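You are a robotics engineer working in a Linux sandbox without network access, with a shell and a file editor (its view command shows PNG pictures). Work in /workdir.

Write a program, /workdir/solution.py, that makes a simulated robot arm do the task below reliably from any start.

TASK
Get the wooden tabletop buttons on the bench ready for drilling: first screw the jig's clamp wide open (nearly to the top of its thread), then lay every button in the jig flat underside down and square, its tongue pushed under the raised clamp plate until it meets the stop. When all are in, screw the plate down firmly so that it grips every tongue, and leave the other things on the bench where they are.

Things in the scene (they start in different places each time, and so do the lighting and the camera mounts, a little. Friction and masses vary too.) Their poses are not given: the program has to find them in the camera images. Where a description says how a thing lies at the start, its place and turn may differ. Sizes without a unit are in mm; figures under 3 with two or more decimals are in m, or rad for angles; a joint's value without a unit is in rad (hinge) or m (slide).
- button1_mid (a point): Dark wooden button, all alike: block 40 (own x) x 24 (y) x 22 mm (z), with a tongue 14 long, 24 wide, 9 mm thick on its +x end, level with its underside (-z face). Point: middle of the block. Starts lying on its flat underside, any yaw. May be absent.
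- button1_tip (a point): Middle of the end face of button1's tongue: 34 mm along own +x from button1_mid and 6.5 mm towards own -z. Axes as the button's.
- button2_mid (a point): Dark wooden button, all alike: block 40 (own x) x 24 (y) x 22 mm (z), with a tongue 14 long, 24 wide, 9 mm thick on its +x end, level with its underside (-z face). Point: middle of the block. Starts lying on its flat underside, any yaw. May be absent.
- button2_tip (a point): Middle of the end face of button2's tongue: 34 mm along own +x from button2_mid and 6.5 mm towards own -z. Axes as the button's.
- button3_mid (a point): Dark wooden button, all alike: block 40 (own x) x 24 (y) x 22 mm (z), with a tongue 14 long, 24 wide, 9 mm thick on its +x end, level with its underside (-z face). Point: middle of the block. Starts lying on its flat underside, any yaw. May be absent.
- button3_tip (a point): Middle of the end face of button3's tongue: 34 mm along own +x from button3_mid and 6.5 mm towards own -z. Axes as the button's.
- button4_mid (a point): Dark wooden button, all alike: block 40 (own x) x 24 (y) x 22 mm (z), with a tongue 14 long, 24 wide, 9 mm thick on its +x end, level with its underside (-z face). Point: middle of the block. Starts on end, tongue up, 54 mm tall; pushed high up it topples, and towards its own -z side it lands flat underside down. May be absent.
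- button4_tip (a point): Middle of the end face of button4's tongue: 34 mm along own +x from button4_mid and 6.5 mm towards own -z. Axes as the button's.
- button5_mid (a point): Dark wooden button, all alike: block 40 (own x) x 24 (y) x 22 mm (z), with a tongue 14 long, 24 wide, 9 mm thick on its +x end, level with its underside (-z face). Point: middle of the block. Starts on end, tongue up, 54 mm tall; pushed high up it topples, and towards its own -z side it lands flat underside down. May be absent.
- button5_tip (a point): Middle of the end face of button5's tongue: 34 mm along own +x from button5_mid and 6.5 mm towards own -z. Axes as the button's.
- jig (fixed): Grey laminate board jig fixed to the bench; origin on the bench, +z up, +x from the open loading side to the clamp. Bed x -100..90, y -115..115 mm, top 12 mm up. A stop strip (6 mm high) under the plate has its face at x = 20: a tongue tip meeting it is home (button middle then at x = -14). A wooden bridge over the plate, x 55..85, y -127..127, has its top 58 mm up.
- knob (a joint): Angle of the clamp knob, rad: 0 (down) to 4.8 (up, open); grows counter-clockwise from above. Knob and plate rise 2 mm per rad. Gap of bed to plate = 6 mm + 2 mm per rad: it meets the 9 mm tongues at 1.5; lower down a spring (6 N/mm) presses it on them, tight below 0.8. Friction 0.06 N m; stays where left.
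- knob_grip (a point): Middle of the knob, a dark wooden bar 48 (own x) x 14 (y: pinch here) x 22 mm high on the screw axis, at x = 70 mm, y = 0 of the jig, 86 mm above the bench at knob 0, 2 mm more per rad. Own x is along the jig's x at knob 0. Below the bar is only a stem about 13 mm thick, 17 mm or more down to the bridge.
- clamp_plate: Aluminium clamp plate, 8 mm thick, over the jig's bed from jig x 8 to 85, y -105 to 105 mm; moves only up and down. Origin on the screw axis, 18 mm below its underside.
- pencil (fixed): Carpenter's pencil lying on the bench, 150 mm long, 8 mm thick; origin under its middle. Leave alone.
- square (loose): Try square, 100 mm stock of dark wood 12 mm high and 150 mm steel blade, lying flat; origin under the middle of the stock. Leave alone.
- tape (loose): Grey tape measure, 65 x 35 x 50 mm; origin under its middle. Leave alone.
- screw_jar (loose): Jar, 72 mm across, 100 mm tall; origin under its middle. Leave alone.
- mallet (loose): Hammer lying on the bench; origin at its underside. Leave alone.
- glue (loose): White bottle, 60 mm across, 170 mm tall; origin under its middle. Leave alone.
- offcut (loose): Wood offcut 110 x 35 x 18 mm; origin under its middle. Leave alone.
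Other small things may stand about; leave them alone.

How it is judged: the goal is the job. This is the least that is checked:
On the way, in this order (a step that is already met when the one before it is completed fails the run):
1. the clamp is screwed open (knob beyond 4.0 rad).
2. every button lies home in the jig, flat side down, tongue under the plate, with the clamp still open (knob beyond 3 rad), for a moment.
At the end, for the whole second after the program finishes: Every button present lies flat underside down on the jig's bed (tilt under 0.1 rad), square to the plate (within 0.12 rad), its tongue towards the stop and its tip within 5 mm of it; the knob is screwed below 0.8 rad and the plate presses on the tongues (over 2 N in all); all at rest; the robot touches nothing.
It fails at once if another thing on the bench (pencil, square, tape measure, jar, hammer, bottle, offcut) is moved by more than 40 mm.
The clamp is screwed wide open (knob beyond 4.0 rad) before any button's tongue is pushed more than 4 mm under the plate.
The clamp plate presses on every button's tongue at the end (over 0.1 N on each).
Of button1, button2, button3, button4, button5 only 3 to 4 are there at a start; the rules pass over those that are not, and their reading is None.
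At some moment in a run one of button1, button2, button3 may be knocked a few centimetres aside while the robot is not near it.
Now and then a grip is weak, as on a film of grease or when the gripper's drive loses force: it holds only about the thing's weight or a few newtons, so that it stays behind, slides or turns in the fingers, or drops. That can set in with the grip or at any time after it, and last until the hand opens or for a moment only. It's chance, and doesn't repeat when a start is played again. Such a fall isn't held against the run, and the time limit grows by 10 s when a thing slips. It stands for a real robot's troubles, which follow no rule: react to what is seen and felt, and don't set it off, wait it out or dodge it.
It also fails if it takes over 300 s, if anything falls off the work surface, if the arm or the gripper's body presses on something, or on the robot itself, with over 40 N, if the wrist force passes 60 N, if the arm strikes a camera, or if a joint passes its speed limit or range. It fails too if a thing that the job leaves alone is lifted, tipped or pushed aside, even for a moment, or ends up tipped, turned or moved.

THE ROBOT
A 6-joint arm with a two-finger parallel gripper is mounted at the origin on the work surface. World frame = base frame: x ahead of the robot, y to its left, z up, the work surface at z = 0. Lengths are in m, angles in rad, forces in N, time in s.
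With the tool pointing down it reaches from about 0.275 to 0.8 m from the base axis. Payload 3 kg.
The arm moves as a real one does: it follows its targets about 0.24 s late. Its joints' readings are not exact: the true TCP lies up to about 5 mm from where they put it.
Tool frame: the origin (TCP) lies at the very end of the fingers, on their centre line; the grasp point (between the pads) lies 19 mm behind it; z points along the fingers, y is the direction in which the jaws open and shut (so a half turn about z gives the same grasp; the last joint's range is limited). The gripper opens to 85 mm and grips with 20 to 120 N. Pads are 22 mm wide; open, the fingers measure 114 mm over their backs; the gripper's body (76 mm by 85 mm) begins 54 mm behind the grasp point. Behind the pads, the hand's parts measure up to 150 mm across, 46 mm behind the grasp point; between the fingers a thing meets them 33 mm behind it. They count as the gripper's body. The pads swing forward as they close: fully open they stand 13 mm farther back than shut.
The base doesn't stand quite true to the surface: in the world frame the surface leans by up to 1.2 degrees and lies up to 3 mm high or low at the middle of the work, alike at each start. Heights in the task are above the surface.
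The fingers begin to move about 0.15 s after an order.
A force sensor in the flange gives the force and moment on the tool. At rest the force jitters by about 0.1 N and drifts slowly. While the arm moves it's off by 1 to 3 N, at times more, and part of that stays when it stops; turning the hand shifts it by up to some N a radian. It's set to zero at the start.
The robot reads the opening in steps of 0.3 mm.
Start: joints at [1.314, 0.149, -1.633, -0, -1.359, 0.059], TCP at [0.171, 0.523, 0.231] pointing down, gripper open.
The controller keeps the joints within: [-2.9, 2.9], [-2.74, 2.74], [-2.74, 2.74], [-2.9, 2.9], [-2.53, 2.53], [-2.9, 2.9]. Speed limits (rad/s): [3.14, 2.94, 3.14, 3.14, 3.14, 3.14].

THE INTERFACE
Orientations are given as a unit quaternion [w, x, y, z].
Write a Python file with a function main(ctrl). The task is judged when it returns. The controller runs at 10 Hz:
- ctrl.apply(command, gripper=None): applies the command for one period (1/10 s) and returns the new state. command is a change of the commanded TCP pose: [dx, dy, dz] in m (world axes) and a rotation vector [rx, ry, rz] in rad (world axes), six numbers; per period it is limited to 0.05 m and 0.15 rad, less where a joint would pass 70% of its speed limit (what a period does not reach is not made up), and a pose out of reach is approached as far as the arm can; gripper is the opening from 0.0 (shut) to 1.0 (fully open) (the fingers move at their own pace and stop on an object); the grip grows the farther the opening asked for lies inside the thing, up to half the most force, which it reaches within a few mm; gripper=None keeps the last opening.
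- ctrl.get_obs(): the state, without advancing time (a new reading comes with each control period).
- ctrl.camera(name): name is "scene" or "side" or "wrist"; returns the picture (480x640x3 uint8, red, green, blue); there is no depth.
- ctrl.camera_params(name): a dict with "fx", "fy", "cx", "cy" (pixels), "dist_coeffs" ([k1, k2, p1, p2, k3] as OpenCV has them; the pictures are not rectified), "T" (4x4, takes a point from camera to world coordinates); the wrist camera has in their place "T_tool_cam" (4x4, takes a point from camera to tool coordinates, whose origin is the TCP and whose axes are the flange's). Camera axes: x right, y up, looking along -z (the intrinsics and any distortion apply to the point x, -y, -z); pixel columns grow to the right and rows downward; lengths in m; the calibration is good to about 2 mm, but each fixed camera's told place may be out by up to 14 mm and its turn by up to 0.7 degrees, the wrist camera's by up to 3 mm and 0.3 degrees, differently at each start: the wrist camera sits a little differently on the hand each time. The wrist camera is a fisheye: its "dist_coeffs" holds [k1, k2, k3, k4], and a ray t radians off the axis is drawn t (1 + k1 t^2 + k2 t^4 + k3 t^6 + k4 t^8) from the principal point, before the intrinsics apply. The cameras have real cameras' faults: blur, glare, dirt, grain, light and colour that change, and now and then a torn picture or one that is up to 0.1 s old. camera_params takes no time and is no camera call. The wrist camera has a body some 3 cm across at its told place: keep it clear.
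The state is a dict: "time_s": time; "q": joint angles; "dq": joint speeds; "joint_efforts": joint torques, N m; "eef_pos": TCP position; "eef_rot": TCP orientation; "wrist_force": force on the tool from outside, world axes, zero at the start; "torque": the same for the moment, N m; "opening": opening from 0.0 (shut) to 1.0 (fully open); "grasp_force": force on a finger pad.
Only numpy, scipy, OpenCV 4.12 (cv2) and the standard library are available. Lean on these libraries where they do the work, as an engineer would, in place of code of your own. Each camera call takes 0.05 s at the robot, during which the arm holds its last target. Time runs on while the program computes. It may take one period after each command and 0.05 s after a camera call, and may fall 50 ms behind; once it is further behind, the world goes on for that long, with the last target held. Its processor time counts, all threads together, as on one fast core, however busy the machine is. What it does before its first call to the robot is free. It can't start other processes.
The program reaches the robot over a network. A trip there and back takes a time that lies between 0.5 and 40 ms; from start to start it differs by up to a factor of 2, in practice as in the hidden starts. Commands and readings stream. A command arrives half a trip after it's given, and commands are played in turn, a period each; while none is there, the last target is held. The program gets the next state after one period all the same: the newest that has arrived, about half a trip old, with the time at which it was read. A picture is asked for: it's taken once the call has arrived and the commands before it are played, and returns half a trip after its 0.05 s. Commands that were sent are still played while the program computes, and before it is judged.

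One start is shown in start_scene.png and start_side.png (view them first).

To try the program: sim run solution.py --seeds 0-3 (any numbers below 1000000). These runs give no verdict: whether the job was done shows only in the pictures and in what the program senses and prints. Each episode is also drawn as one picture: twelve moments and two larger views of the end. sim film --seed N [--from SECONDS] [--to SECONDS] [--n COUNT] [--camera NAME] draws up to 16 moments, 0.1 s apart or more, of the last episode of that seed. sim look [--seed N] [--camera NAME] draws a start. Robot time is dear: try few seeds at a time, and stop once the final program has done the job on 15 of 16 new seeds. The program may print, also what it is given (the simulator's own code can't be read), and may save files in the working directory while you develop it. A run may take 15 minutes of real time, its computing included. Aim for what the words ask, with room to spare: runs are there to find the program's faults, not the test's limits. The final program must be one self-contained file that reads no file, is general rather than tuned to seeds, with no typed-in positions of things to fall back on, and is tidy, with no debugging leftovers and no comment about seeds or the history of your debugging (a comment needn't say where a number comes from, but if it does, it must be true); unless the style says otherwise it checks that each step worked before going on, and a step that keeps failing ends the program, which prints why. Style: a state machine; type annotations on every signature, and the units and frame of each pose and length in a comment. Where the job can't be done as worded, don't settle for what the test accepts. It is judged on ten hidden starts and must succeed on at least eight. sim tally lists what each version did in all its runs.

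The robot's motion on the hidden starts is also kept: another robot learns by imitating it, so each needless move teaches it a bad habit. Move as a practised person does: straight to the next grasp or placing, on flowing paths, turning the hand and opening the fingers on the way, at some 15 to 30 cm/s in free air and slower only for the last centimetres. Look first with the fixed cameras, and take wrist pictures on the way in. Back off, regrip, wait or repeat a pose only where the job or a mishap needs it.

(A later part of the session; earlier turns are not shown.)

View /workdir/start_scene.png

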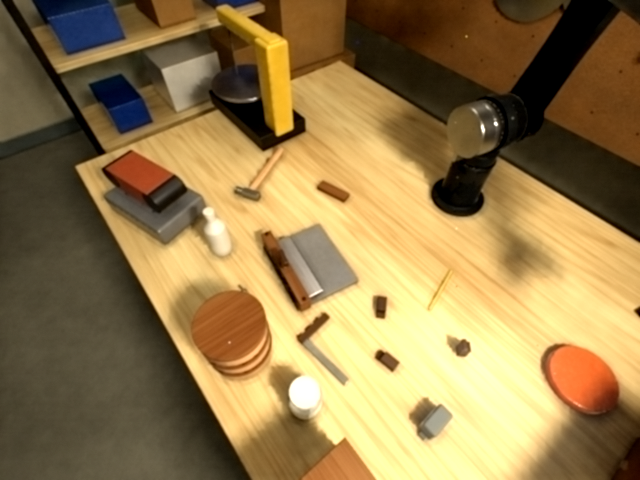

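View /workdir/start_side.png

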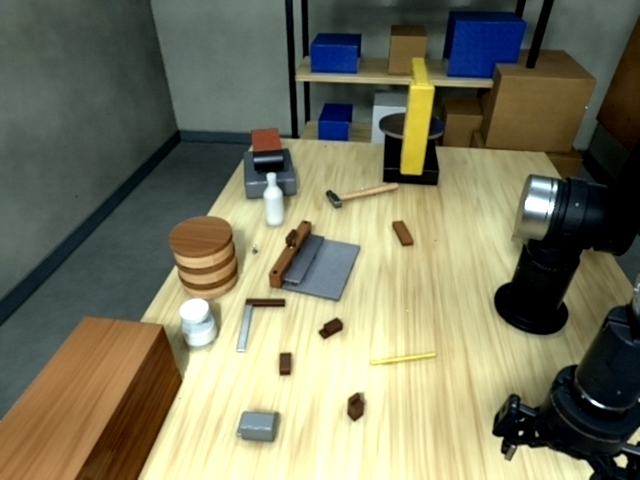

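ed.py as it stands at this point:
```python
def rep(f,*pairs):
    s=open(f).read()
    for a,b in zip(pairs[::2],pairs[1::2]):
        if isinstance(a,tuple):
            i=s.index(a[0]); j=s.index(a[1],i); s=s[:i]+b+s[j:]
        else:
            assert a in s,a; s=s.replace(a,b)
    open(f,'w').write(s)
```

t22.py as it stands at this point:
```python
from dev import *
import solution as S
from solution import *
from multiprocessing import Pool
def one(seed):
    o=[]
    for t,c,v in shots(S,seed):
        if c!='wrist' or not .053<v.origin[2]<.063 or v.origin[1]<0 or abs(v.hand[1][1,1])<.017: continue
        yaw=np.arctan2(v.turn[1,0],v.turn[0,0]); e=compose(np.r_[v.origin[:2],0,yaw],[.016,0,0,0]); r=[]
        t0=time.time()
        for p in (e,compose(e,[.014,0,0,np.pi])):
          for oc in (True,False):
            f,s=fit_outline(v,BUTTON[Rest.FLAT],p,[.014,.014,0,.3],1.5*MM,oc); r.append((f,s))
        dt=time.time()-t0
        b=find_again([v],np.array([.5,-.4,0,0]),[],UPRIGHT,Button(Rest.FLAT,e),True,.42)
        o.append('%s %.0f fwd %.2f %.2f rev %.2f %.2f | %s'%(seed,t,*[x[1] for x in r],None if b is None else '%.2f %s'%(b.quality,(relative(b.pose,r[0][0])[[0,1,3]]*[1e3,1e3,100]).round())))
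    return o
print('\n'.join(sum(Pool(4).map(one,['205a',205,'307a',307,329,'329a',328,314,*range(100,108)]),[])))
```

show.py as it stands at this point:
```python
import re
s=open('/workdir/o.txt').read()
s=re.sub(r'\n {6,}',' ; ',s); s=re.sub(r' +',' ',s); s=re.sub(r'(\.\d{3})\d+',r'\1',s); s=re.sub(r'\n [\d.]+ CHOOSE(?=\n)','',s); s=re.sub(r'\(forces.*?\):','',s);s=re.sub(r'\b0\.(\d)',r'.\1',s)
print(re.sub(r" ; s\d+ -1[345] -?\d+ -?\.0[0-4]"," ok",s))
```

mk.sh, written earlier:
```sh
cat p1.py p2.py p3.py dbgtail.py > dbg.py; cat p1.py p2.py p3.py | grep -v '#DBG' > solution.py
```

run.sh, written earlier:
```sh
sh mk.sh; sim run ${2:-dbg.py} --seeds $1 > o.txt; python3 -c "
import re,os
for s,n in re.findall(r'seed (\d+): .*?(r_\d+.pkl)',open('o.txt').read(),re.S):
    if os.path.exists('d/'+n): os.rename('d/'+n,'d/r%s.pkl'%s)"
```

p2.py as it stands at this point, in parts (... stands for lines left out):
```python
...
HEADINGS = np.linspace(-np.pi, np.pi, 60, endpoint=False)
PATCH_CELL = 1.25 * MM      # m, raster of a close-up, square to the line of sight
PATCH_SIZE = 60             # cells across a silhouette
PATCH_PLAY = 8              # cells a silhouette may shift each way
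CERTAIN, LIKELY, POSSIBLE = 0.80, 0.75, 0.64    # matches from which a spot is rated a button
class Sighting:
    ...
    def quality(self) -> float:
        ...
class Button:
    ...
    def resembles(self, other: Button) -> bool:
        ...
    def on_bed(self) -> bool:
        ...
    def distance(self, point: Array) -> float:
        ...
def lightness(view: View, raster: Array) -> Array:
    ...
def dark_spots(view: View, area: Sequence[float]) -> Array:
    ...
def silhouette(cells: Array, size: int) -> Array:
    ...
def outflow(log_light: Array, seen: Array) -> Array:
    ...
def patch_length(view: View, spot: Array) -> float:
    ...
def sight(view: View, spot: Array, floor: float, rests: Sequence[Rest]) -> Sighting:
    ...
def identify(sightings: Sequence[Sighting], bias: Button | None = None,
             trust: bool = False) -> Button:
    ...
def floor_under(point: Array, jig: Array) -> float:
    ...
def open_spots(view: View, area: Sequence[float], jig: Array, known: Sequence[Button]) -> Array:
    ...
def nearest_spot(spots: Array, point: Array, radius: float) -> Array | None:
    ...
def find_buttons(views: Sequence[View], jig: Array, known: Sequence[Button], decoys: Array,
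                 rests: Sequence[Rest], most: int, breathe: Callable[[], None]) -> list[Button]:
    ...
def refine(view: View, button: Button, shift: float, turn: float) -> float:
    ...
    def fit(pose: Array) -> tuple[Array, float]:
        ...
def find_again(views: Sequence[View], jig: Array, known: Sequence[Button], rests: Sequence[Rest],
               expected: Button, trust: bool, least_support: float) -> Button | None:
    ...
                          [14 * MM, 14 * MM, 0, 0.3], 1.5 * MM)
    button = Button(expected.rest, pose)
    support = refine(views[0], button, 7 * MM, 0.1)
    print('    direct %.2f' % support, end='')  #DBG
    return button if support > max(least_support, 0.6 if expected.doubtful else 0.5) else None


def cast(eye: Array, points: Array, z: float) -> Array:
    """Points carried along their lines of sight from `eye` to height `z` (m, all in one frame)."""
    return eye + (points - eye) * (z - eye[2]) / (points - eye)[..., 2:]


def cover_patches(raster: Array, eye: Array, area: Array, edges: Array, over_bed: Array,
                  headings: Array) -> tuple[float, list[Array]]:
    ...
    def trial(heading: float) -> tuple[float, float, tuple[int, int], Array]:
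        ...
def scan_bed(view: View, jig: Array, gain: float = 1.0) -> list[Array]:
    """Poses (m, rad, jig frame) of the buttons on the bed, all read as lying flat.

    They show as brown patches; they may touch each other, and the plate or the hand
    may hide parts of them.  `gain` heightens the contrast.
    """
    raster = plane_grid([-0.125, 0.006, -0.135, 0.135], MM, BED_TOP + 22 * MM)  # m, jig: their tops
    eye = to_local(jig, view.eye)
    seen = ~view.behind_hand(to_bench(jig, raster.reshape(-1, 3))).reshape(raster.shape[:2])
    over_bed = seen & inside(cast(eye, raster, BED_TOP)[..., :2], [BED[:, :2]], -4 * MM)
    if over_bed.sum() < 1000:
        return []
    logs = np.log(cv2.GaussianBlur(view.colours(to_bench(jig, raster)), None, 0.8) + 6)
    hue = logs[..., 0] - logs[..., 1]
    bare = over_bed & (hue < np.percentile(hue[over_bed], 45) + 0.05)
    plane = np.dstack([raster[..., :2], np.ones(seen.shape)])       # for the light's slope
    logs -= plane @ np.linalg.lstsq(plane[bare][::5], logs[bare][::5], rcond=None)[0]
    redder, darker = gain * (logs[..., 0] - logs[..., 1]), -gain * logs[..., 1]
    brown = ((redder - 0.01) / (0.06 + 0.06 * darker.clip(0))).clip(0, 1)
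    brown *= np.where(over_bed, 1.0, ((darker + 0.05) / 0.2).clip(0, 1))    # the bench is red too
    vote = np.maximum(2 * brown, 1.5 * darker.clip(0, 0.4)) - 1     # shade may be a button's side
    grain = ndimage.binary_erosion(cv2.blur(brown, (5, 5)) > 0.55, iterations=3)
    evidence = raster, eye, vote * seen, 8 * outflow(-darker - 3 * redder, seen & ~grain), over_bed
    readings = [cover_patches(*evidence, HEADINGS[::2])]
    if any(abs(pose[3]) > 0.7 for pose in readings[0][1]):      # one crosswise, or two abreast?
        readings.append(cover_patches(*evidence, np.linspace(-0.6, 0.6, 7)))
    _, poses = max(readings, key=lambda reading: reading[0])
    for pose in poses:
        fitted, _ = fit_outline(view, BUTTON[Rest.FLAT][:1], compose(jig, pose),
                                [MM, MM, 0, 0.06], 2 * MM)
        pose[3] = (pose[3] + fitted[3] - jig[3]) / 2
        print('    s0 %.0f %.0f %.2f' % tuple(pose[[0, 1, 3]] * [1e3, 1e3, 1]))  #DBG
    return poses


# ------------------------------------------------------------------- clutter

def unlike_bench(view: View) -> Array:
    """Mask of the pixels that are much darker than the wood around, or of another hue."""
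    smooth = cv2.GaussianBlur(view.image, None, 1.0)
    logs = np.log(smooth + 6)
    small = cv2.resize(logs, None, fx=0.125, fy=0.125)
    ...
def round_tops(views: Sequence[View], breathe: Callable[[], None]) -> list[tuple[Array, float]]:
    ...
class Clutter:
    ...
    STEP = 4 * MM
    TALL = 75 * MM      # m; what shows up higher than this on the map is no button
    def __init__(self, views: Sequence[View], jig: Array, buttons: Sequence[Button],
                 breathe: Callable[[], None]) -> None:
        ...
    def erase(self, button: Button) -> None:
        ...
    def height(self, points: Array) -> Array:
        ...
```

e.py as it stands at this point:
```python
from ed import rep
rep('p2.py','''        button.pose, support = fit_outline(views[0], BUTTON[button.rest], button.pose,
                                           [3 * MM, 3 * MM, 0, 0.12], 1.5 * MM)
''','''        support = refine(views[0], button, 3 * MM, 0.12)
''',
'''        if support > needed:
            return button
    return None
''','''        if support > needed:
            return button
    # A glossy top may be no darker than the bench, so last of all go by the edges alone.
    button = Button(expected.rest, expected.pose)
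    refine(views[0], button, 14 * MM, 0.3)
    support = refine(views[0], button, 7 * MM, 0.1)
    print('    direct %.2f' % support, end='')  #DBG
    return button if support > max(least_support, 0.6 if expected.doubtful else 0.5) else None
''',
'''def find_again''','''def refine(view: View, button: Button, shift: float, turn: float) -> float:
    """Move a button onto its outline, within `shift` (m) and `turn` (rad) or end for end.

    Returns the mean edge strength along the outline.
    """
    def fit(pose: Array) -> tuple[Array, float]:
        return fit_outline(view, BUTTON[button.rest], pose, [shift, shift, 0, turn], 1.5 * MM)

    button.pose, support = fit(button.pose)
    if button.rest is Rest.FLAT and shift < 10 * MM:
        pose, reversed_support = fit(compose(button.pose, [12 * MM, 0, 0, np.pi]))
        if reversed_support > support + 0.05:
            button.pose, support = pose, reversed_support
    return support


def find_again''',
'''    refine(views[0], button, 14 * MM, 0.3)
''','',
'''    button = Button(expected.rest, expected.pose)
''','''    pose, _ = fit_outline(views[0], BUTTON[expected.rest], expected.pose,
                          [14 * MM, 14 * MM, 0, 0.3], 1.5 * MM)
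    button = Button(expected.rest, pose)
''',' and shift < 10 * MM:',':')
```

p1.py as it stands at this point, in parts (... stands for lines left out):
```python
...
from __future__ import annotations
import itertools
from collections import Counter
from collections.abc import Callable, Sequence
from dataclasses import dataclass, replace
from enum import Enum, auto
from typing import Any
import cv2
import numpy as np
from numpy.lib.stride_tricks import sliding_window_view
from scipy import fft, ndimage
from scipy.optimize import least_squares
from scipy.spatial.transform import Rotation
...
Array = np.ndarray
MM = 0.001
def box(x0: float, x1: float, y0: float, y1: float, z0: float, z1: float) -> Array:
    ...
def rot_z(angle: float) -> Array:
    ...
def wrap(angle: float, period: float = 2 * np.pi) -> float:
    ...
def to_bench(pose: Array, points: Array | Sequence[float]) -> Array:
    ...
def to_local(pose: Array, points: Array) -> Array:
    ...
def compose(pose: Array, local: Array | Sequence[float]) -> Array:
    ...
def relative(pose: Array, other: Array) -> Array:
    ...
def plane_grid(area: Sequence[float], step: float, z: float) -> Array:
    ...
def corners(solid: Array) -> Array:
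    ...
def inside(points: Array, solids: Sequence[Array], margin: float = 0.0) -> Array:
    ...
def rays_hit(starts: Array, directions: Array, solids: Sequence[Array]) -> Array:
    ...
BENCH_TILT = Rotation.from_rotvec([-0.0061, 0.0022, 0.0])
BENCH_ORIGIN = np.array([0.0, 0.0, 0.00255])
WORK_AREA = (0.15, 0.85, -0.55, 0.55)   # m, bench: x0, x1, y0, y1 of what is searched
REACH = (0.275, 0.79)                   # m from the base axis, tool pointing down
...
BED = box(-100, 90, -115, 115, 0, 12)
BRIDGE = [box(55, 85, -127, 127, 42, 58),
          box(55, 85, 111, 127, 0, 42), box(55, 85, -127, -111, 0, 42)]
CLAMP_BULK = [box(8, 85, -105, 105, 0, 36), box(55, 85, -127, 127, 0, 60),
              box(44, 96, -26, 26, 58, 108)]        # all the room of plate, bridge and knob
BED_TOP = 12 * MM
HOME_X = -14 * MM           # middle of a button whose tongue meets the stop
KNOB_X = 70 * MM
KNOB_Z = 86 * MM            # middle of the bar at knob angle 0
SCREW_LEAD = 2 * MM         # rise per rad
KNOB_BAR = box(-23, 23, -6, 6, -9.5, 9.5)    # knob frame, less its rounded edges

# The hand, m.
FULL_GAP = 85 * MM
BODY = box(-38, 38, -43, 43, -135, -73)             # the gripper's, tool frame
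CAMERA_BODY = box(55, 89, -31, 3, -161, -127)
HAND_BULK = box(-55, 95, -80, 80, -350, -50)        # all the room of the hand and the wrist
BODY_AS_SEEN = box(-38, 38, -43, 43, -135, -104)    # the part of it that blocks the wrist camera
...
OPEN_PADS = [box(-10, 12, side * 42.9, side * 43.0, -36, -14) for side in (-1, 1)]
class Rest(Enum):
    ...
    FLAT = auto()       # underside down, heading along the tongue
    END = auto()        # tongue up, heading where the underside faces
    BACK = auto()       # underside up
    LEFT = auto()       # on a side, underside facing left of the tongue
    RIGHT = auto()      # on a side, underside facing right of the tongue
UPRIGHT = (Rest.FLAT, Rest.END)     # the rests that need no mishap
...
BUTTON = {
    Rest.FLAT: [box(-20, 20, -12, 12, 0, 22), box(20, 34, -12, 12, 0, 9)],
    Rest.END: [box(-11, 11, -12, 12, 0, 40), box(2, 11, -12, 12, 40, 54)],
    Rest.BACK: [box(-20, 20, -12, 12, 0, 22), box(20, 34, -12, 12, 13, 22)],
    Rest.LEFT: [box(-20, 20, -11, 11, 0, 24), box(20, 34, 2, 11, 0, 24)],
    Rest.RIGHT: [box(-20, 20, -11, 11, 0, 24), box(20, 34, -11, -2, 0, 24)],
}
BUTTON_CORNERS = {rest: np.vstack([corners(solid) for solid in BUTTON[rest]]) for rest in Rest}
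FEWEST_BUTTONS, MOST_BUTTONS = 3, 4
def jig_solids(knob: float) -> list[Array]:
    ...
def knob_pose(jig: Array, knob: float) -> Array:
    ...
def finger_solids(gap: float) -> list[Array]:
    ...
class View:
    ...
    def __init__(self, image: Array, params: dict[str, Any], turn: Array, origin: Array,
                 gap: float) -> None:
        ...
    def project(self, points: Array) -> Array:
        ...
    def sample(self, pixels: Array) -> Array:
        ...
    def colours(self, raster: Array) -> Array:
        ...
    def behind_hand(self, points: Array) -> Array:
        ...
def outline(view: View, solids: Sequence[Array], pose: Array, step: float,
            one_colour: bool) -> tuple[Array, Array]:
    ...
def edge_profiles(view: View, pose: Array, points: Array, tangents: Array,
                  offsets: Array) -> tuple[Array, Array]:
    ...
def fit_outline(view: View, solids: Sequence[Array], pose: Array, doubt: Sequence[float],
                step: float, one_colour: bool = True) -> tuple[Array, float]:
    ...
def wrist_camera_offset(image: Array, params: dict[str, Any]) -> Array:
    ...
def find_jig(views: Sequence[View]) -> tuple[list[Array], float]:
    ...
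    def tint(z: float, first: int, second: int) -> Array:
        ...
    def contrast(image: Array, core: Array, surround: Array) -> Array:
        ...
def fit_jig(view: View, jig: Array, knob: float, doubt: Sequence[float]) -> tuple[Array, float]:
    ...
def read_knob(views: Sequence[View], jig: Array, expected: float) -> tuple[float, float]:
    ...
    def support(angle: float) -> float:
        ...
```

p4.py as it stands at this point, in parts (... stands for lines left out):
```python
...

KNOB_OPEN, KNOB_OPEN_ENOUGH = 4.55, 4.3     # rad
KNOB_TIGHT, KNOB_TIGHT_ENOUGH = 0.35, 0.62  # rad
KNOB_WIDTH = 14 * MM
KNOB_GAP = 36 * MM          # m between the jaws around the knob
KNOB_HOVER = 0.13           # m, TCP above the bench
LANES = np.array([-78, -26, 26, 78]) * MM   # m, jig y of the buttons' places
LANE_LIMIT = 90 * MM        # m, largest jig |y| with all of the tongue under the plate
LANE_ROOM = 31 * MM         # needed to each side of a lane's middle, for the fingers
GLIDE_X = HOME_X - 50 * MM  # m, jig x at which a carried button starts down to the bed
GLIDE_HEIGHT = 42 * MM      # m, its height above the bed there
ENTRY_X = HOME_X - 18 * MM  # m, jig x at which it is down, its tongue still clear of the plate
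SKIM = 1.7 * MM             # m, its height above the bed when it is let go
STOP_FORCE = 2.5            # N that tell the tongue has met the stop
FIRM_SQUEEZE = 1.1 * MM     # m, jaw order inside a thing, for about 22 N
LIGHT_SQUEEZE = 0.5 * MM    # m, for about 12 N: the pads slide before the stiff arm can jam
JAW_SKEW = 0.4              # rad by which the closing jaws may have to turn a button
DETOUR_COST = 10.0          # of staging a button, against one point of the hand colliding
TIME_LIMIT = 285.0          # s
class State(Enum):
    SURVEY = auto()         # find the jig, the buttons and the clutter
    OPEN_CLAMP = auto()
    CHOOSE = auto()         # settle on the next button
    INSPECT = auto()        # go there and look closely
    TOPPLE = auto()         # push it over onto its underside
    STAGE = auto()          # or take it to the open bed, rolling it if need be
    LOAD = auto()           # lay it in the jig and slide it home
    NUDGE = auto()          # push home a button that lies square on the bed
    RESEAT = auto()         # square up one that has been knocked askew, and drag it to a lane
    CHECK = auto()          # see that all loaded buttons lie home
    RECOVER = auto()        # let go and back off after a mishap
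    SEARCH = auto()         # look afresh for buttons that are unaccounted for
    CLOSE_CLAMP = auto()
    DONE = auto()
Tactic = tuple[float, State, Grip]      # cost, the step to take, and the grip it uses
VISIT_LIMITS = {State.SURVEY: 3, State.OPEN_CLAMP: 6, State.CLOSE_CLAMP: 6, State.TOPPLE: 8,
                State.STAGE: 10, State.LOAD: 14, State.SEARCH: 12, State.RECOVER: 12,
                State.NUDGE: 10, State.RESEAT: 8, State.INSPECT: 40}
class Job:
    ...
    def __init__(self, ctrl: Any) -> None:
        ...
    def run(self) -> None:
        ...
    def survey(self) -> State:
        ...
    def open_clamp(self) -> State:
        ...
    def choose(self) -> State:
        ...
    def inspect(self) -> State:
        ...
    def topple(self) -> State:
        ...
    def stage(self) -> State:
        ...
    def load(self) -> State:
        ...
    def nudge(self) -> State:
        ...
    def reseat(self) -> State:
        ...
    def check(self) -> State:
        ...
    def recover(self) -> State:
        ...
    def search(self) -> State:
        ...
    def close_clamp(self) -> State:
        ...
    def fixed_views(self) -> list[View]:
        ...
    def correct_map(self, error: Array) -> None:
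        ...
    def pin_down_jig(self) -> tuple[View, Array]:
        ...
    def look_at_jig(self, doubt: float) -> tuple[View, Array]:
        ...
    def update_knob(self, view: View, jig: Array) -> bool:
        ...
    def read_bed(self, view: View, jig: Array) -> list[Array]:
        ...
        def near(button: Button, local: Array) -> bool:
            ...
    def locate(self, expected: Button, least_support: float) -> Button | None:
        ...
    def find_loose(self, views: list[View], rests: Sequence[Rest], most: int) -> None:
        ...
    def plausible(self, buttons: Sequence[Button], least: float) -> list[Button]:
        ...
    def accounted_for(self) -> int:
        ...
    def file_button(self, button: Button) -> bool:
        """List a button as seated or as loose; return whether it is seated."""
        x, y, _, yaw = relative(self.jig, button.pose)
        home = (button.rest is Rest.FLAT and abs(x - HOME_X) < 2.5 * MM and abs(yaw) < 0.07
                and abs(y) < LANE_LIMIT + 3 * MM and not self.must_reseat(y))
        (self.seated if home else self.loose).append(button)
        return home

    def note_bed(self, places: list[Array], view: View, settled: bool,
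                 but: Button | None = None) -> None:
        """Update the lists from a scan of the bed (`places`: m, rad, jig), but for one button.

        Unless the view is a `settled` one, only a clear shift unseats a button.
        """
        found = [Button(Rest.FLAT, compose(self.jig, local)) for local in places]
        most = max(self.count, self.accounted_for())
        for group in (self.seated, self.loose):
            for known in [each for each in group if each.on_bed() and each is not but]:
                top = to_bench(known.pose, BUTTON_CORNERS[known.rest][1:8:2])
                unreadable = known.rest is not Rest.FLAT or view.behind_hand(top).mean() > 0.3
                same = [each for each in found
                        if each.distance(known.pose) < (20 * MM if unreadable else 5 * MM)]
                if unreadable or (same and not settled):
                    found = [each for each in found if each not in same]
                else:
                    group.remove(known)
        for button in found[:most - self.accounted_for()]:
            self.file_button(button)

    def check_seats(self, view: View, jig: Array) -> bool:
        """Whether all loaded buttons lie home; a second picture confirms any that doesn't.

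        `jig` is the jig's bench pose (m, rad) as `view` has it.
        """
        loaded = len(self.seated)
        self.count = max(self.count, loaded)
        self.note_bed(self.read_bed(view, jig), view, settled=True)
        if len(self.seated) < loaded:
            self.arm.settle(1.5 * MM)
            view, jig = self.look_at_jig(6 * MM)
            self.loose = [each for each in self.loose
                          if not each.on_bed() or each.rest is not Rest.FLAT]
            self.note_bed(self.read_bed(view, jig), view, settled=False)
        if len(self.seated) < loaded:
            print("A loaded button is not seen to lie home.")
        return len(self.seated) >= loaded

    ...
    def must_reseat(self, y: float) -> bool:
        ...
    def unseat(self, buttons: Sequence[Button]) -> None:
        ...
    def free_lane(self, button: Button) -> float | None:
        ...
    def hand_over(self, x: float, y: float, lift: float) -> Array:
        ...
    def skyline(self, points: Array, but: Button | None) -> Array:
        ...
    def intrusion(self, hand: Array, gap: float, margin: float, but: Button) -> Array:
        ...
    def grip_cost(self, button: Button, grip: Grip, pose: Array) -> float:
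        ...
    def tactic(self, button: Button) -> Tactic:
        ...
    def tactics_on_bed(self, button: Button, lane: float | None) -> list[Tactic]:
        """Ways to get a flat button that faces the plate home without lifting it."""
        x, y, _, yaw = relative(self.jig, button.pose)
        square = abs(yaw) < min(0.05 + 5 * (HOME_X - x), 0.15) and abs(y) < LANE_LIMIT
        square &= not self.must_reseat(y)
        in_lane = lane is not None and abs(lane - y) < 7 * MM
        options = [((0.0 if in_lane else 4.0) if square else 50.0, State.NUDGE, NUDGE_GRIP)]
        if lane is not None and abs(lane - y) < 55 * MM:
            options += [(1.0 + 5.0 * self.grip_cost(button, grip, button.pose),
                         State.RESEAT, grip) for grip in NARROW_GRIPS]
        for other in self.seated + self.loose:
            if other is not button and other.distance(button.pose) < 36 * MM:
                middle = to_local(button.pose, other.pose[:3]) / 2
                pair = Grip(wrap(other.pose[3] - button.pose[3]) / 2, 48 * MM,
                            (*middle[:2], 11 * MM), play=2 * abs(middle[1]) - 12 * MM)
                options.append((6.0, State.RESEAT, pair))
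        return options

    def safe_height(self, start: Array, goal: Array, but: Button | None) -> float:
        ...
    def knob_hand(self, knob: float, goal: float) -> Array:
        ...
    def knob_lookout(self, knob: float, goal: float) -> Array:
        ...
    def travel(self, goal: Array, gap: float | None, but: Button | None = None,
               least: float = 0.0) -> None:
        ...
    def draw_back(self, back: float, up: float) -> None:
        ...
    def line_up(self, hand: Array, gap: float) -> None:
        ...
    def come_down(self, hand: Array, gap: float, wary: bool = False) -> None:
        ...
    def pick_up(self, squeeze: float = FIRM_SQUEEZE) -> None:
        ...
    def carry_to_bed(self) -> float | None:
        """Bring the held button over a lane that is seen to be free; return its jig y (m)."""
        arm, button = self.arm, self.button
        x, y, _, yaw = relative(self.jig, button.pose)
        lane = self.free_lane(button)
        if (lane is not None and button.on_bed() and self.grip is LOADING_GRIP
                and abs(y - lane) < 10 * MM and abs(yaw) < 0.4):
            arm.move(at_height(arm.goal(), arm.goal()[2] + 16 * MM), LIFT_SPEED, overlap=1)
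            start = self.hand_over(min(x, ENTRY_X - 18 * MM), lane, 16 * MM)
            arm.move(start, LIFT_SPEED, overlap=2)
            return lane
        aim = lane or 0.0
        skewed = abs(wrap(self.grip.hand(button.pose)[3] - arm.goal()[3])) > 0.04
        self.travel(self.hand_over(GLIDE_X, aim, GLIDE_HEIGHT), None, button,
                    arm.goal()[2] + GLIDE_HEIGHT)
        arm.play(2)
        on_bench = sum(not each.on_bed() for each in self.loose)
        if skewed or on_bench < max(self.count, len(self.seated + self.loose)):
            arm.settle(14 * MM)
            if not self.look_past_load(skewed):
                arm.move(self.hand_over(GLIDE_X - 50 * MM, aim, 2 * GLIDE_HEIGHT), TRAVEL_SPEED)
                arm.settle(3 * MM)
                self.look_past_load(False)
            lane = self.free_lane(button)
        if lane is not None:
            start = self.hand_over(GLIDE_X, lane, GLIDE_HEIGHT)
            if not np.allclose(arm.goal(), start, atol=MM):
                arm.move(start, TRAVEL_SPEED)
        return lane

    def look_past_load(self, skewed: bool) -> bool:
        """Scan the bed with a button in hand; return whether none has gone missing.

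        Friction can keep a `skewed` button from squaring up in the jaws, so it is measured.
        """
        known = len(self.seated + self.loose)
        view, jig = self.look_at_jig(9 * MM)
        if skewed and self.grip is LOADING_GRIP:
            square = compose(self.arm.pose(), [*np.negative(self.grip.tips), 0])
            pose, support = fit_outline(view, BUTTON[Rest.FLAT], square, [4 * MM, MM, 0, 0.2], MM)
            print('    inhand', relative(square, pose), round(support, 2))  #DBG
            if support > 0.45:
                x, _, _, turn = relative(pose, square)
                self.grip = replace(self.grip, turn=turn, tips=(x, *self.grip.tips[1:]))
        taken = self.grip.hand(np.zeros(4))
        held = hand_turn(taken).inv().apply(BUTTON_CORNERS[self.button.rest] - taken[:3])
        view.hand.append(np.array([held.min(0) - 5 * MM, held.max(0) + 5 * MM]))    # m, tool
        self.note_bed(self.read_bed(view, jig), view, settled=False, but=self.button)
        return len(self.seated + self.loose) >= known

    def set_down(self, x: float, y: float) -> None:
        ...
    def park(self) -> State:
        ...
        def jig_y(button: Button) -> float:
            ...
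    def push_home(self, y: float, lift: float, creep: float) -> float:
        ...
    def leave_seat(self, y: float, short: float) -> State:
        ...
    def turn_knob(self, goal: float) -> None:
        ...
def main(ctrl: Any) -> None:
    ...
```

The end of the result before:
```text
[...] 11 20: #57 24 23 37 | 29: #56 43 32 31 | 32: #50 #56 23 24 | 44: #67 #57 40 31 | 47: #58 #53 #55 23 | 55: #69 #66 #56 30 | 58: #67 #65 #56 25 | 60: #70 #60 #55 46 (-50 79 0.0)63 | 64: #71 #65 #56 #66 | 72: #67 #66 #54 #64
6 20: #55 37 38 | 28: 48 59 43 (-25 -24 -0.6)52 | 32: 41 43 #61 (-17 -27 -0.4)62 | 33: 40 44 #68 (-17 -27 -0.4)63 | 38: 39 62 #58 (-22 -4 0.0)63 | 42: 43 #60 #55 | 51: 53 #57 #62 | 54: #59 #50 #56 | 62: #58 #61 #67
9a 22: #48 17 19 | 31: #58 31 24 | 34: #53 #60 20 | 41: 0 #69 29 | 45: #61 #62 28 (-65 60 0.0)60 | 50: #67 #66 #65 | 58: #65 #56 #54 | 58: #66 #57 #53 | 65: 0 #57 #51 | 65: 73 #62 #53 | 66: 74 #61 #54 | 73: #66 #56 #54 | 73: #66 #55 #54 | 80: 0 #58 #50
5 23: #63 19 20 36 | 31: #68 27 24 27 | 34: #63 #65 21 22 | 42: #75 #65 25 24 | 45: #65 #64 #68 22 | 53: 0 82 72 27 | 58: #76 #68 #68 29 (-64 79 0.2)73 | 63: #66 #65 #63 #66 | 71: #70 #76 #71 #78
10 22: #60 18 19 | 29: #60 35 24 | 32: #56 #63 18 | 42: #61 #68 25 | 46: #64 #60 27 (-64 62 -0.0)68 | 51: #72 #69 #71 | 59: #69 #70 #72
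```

```bash
cd /workdir && cat > e.py <<'E'
from ed import rep
rep('p2.py',('''    _, poses = max(readings''','''# ------------------------------------------------------------------- clutter'''),
'''    poses = []
    for pose in max(readings, key=lambda reading: reading[0])[1]:
        fitted, support = fit_outline(view, BUTTON[Rest.FLAT][:1], compose(jig, pose),
                                      [MM, MM, 0, 0.06], 2 * MM)
        pose[3] = (pose[3] + fitted[3] - jig[3]) / 2
        print('    s%d %.0f %.0f %.2f' % (100 * support, *pose[[0, 1, 3]] * [1e3, 1e3, 1]))  #DBG
        if support > 0.36 or lies_home(pose):       # glare makes tinted patches without edges
            poses.append(pose)
    return poses


''','''def cast(eye''','''def lies_home(pose: Array) -> bool:
    """Whether a flat button at `pose` (m, rad, jig frame) is square to the stop and against it."""
    return (abs(pose[0] - HOME_X) < 2.5 * MM and abs(pose[3]) < 0.07
            and abs(pose[1]) < LANE_LIMIT + 3 * MM)


def cast(eye''',
'''        support = refine(views[0], button, 3 * MM, 0.12)
''','''        support = refine(views[0], button)
''','refine(views[0], button, 7 * MM, 0.1)','refine(views[0], button)',
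('def refine','''        if reversed_support >'''),'''def refine(view: View, button: Button) -> float:
    """Move a button onto its outline nearby, and return the mean edge strength along that."""
    def fit(start: Array, shift: float) -> tuple[Array, float]:
        return fit_outline(view, BUTTON[button.rest], start, [shift, shift, 0, 0.12], 1.5 * MM)

    button.pose, support = fit(button.pose, 3 * MM)
    # A shadow may have drawn it aside, and a flat one looks much the same end for end.
    rivals = [(button.pose, 10 * MM)]
    if button.rest is Rest.FLAT:
        rivals.append((compose(button.pose, [12 * MM, 0, 0, np.pi]), 4 * MM))
    for start, shift in rivals:
        pose, rival_support = fit(start, shift)
''')
E
python3 e.py; sed -i 's/reversed_support/rival_support/g' p2.py; cat > e.py <<'E'
from ed import rep
rep('p1.py','KNOB_X = 70','LANE_LIMIT = 90 * MM        # its largest |y| with all of the tongue under the plate\nKNOB_X = 70')
rep('p4.py',('LANE_LIMIT = 90','LANE_ROOM ='),'',
('''        x, y, _, yaw = relative(self.jig, button.pose)
        home = (''','''        (self.seated if home'''),'''        local = relative(self.jig, button.pose)
        home = button.rest is Rest.FLAT and lies_home(local) and not self.must_reseat(local[1])
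''',
('''    def note_bed''','''    def check_seats'''),'''    def note_bed(self, places: list[Array], view: View, strict: bool,
                 but: Button | None = None) -> list[Button]:
        """Update the lists from a scan of the bed (`places`: m, rad, jig), but for one button.

        Unless `strict`, a button keeps its place until it is clearly seen in another.
        Returns those that keep their places without having been seen.
        """
        found = [Button(Rest.FLAT, compose(self.jig, local)) for local in places]
        most = max(self.count, self.accounted_for())
        unmatched = []
        for known in self.seated + self.loose:
            if known is but or not known.on_bed():
                continue
            top = to_bench(known.pose, BUTTON_CORNERS[known.rest][1:8:2])
            unreadable = known.rest is not Rest.FLAT or view.behind_hand(top).mean() > 0.3
            same = [each for each in found
                    if each.distance(known.pose) < (20 * MM if unreadable else 5 * MM)]
            if unreadable or (same and not strict):
                found = [each for each in found if each not in same]
            else:
                unmatched.append(known)
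        unmatched.sort(key=lambda known: min([known.distance(each.pose) for each in found] or [0]))
        outdated = unmatched if strict else unmatched[:len(found)]
        self.seated = [each for each in self.seated if each not in outdated]
        self.loose = [each for each in self.loose if each not in outdated]
        for button in found[:most - self.accounted_for()]:
            self.file_button(button)
        return unmatched[len(outdated):]

''',
'''            if not self.look_past_load(skewed):
                arm.move(self.hand_over(GLIDE_X - 50 * MM, aim, 2 * GLIDE_HEIGHT), TRAVEL_SPEED)
''','''            unseen = [to_local(self.jig, each.pose[:3])[1] for each in self.look_past_load(skewed)]
            if any(abs(other - aim) < 95 * MM for other in unseen):     # it may be in the way now
                arm.move(self.hand_over(GLIDE_X - 40 * MM, unseen[0], 2 * GLIDE_HEIGHT),
                         TRAVEL_SPEED)
''',
'''skewed: bool) -> bool:
        """Scan the bed with a button in hand; return whether none has gone missing.''','''skewed: bool) -> list[Button]:
        """Scan the bed with a button in hand; return those on it that cannot be seen.''',
'''        known = len(self.seated + self.loose)
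        view''','        view',
'''        self.note_bed(self.read_bed(view, jig), view, settled=False, but=self.button)
        return len(self.seated + self.loose) >= known
''','''        return self.note_bed(self.read_bed(view, jig), view, strict=False, but=self.button)
''')
E
python3 e.py; sed -i 's/settled=/strict=/' p4.py; sh mk.sh; OMP_NUM_THREADS=1 python3 t22.py | grep -v '\[ *-*0\. *-*0\. *-*0\.\]' | wc -l;  sh run.sh 323,319,320,324; python3 show.py
```

```text
14
seed 323: ran (62.69 s, 5.51 s of it while the program computed)
 peaks  {'wrist_N': 23.3, 'joint_speed': .55}
 printed:
 r_885814.pkl
 .0 SURVEY ; | [ .494 -.177 -0. .110] | .698 | [-.000 -.000 -.001 ] | FLAT 561 150 1.05 q0.81 | END 674 240 .42 q0.79 | FLAT 472 191 -2.30 q0.78 | FLAT 645 24 .00 q0.53 | FLAT 245 -233 -.94 q0.52 ; jig [ .488 -.174 .000 .097 ] .68 ; knob 1.57 .7 .71
 4.4 OPEN_CLAMP ; grip 13.7 11 ; knob 4.55 4.49 .61
 10.8 INSPECT ; support .67/.50 FLAT 555 153 1.05 q0.81 -> FLAT 561 152 .97 q0.70 ; cost .0
 13.1 LOAD ; grip 23.4 22 ; short -2.7
 20.0 CHECK ok
 20.0 INSPECT ; support .68/.50 FLAT 473 193 -2.30 q0.78 -> FLAT 473 196 -2.35 q0.72 ; cost .0
 23.0 LOAD ; grip 23.4 22 ok ; short .1
 30.3 CHECK ok ok
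 30.4 INSPECT ; support .69/.47 END 674 244 .42 q0.79 -> END 674 241 .44 q0.75 ; cost 10.018
 33.6 STAGE ; grip 23.4 26 ; jig .52 ; s22 -47 -92 .11 ok ; s28 -10 92 -1.54
 40.5 INSPECT ; support .69/.42 END 407 -157 .10 q0.75 -> END 405 -157 .08 q0.76 ; cost .0
 41.4 TOPPLE
 42.5 INSPECT ; s64 -50 27 -.02 ; s24 -47 -90 .05 ; s64 -50 27 -.02 ok ; FLAT 436 -154 .08 q0.76 -> FLAT 436 -153 .07 q0.00 ; cost .0
 43.3 NUDGE ; short -.4
 48.4 CHECK ok ; s22 -47 -91 .07 ; s40 -19 35 1.39 ok ; s21 -4 99 -.02 ok ; s23 -47 -92 .10 ; s33 -19 35 1.35 ok ; s33 -10 92 -1.57
 A loaded button is not seen to lie home.
 49.0 SEARCH ; | BACK 653 28 -3.04 q0.54 | FLAT 481 -247 1.78 q0.42 | FLAT 329 -474 -2.72 q0.30 | FLAT 779 -199 -2.83 q0.28 ok ; s24 -47 -91 .09 ; s37 -19 35 1.38 ok ; s32 -10 92 -1.56
 50.4 SEARCH ; | FLAT 639 26 .10 q0.53 | FLAT 513 -53 -2.72 q0.37 | LEFT 311 -44 1.88 q0.36 | END 219 483 -.73 q0.35 ok ok ; s61 -16 31 .15
 53.3 CHOOSE ; | FLAT 672 31 -2.93 q0.48 | FLAT 309 -38 -1.36 q0.34 | END 238 265 -.21 q0.30 | END 775 -173 -1.57 q0.27
 54.2 CLOSE_CLAMP ; grip 13.7 12 ; knob .37 .43 .69 ok ok ok
 Done: all buttons lie home and the clamp is tight.
seed 319: ran (76.21 s, 2.39 s of it while the program computed)
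 peaks  {'wrist_N': 20.02, 'joint_speed': .43}
 printed:
 r_897260.pkl
 .0 SURVEY ; | [ .539 -.149 0. -.094] | 1.668 | [ .002 .000 -.001 ] | END 408 324 -.52 q0.84 | FLAT 584 230 2.41 q0.84 | END 357 372 -1.15 q0.81 | FLAT 500 244 2.93 q0.81 | FLAT 263 -237 -.84 q0.51 ; jig [ .552 -.152 .000 -.102] .67 ; knob 1.57 1.63 .56
 4.3 OPEN_CLAMP ; grip 13.7 10 ; knob 4.54 4.53 .65
 10.0 INSPECT ; support .68/.50 FLAT 597 228 2.41 q0.84 -> FLAT 597 221 2.38 q0.81 ; cost .0
 12.5 LOAD ; grip 23.4 22 ; short .5
 19.0 CHECK ok
 19.1 INSPECT ; support .61/.50 FLAT 513 235 2.93 q0.81 -> FLAT 514 246 2.94 q0.77 ; cost .0
 22.3 LOAD ; grip 23.4 22 ok ; short .5
 30.0 CHECK ok ok
 30.0 INSPECT ; support .55/.42 END 421 326 -.52 q0.84 -> END 421 317 -.59 q0.62 ; cost .0
 33.1 TOPPLE
 34.2 INSPECT ; support .69/.42 FLAT 447 300 -.59 q0.62 -> FLAT 446 298 -.62 q0.79 ; cost .0
 35.0 LOAD ; grip 23.4 22 ; s57 -36 -60 .13 ok ; short .9
 42.0 CHECK ; s37 -15 -78 .06 ok ; s37 -15 -79 .06 ok ; s34 -37 -57 .14
 42.1 INSPECT ok ; s50 -37 -57 .15 ok ; FLAT 510 -208 .03 q0.00 -> FLAT 509 -205 .04 q0.00 ; cost 1.0
 43.9 RESEAT ; grip 23.6 7
 48.3 INSPECT ok ; s56 -38 -26 -.00 ; s57 -15 -80 .07 ; FLAT 512 -174 -.10 q0.00 -> FLAT 511 -174 -.11 q0.00 ; cost .0
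 48.9 NUDGE ; short -.2
 53.4 CHECK ok ok ok ok ok
 53.5 INSPECT ; support .52/.42 END 371 366 -1.15 q0.81 -> END 372 364 -1.17 q0.60 ; cost .0
 57.4 TOPPLE
 58.5 INSPECT ; support .67/.42 FLAT 384 336 -1.17 q0.60 -> FLAT 385 338 -1.18 q0.80 ; cost .0
 59.4 LOAD ; grip 23.4 22 ; s67 -14 -78 .09 ok ok ; short 1.9
 66.5 CHECK ; s53 -14 -78 .05 ok ok ok
 66.6 CHOOSE ; 
 67.0 CLOSE_CLAMP ; grip 13.7 11 ; knob .37 .35 .7 ok ok ok ok
 Done: all buttons lie home and the clamp is tight.
seed 320: ran (60.0 s, 1.52 s of it while the program computed)
 peaks  {'wrist_N': 19.45, 'joint_speed': .43}
 printed:
 r_888155.pkl
 .0 SURVEY ; | [ .489 -.188 -0. .063] | 1.628 | [-.000 .002 .001] | END 476 350 2.83 q0.87 | FLAT 360 246 .94 q0.86 | FLAT 637 223 1.57 q0.72 | FLAT 673 13 -3.14 q0.45 | FLAT 723 12 -2.93 q0.44 ; jig [ .493 -.172 -.000 .059] .74 ; knob 1.57 1.67 .7
 4.3 OPEN_CLAMP ; grip 13.7 10 ; knob 4.55 4.53 .74
 10.0 INSPECT ; support .64/.50 FLAT 365 262 .94 q0.86 -> FLAT 368 256 .92 q0.68 ; cost .0
 12.9 LOAD ; grip 23.4 23 ; short -.2
 19.8 CHECK ok
 19.9 INSPECT ; support .70/.42 END 484 360 2.83 q0.87 -> END 483 359 2.73 q0.72 ; cost .0
 23.2 TOPPLE
 24.3 INSPECT ; support .66/.42 FLAT 454 371 2.73 q0.72 -> FLAT 455 371 2.73 q0.70 ; cost .0
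 25.1 LOAD ; grip 23.4 22 ok ; short .9
 32.4 CHECK ok ok
 32.5 INSPECT ; support .60/.61 support .60/.61 direct .60 FLAT 644 232 1.57 q0.72 -> FLAT 640 232 1.56 q0.00 ; cost 10.801
 36.4 STAGE ; grip 39.3 18 ok ok
 43.0 INSPECT ok ok ; s65 -65 26 .00 ; FLAT 428 -150 .06 q0.00 -> FLAT 427 -150 .06 q0.00 ; cost .0
 45.0 NUDGE ; short -.4
 50.2 CHECK ok ok ok
 50.2 CHOOSE ; | FLAT 683 246 -1.99 q0.44 | FLAT 181 552 -1.36 q0.24 | FLAT 323 -157 -.31 q0.21
 51.4 CLOSE_CLAMP ; grip 13.7 11 ; knob .37 .35 .75 ok ok ok
 Done: all buttons lie home and the clamp is tight.
seed 324: ran (78.54 s, 2.62 s of it while the program computed)
 peaks  {'wrist_N': 22.49, 'joint_speed': .52}
 printed:
 r_880614.pkl
 .0 SURVEY ; | [ .449 -.206 -0. -.062] | 1.512 | [-.000 .001 .000] | FLAT 481 77 -1.05 q0.84 | END 465 292 1.88 q0.82 | END 491 238 .52 q0.81 | FLAT 625 217 -1.78 q0.80 | FLAT 510 458 .42 q0.69 ; jig [ .456 -.214 -.000 -.075] .73 ; knob 1.57 1.59 .73
 4.4 OPEN_CLAMP ; grip 13.7 10 ; knob 4.55 4.53 .75
 10.3 INSPECT ; support .65/.50 FLAT 488 69 -1.05 q0.84 -> FLAT 493 71 -1.10 q0.69 ; cost .0
 13.3 LOAD ; grip 23.4 22 ; short .0
 19.6 CHECK ok
 19.6 INSPECT ; support .66/.42 END 503 232 .52 q0.81 -> END 505 230 .45 q0.59 ; cost .0
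 22.4 TOPPLE
 23.6 INSPECT ; support .64/.42 FLAT 533 243 .45 q0.59 -> FLAT 533 241 .45 q0.61 ; cost .0
 24.4 LOAD ; grip 23.4 22 ok ; short -.2
 31.8 CHECK ok ok
 31.9 INSPECT ; support .62/.42 END 479 283 1.88 q0.82 -> END 478 284 1.85 q0.62 ; cost 10.824
 34.7 STAGE ; grip 21.3 24
 STAGE: the grip slipped
 37.2 RECOVER
 37.5 INSPECT ; support .61/.42 END 478 284 1.85 q0.62 -> END 477 284 1.84 q0.64 ; cost 10.796
 38.6 STAGE ; grip 21.3 24 ; s62 -14 -79 -.05 ok
 45.3 INSPECT ; support .66/.42 END 379 -182 -.08 q0.64 -> END 379 -182 -.06 q0.58 ; cost .0
 47.4 TOPPLE
 48.6 INSPECT ok ; s67 -15 -27 -.05 ; s71 -52 27 .00 ; FLAT 410 -184 -.06 q0.58 -> FLAT 407 -183 -.07 q0.00 ; cost .0
 49.3 NUDGE ; short -.7
 54.1 CHECK ok ok ; s55 -29 29 .00 ok ; s67 -15 -27 -.05 ; s57 -29 29 .01
 A loaded button is not seen to lie home.
 54.5 INSPECT ok ok ok ; FLAT 430 -183 -.07 q0.00 -> FLAT 444 -185 -.11 q0.00
 55.4 INSPECT ; support .61/.60 surprise FLAT 648 239 -1.79 q0.68 ; support .61/.60 FLAT 639 209 -1.78 q0.80 -> FLAT 648 239 -1.79 q0.68 ; cost 1.0
 58.0 INSPECT ; support .60/.42 FLAT 648 239 -1.79 q0.68 -> FLAT 648 239 -1.80 q0.65 ; cost 1.0
 60.8 LOAD ; grip 23.4 22 ok ; s65 -14 -27 -.05 ok ; short -.1
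 68.8 CHECK ok ok ok ok
 68.9 CHOOSE ; 
 69.3 CLOSE_CLAMP ; grip 13.7 11 ; knob .37 .39 .74 ok ok ok ok
 Done: all buttons lie home and the clamp is tight.
seed 319 drawn, picture: /workdir/pics/film_111_319.png
seed 320 drawn, picture: /workdir/pics/film_111_320.png
seed 323 drawn, picture: /workdir/pics/film_111_323.png
seed 324 drawn, picture: /workdir/pics/film_111_324.png
4 run
```

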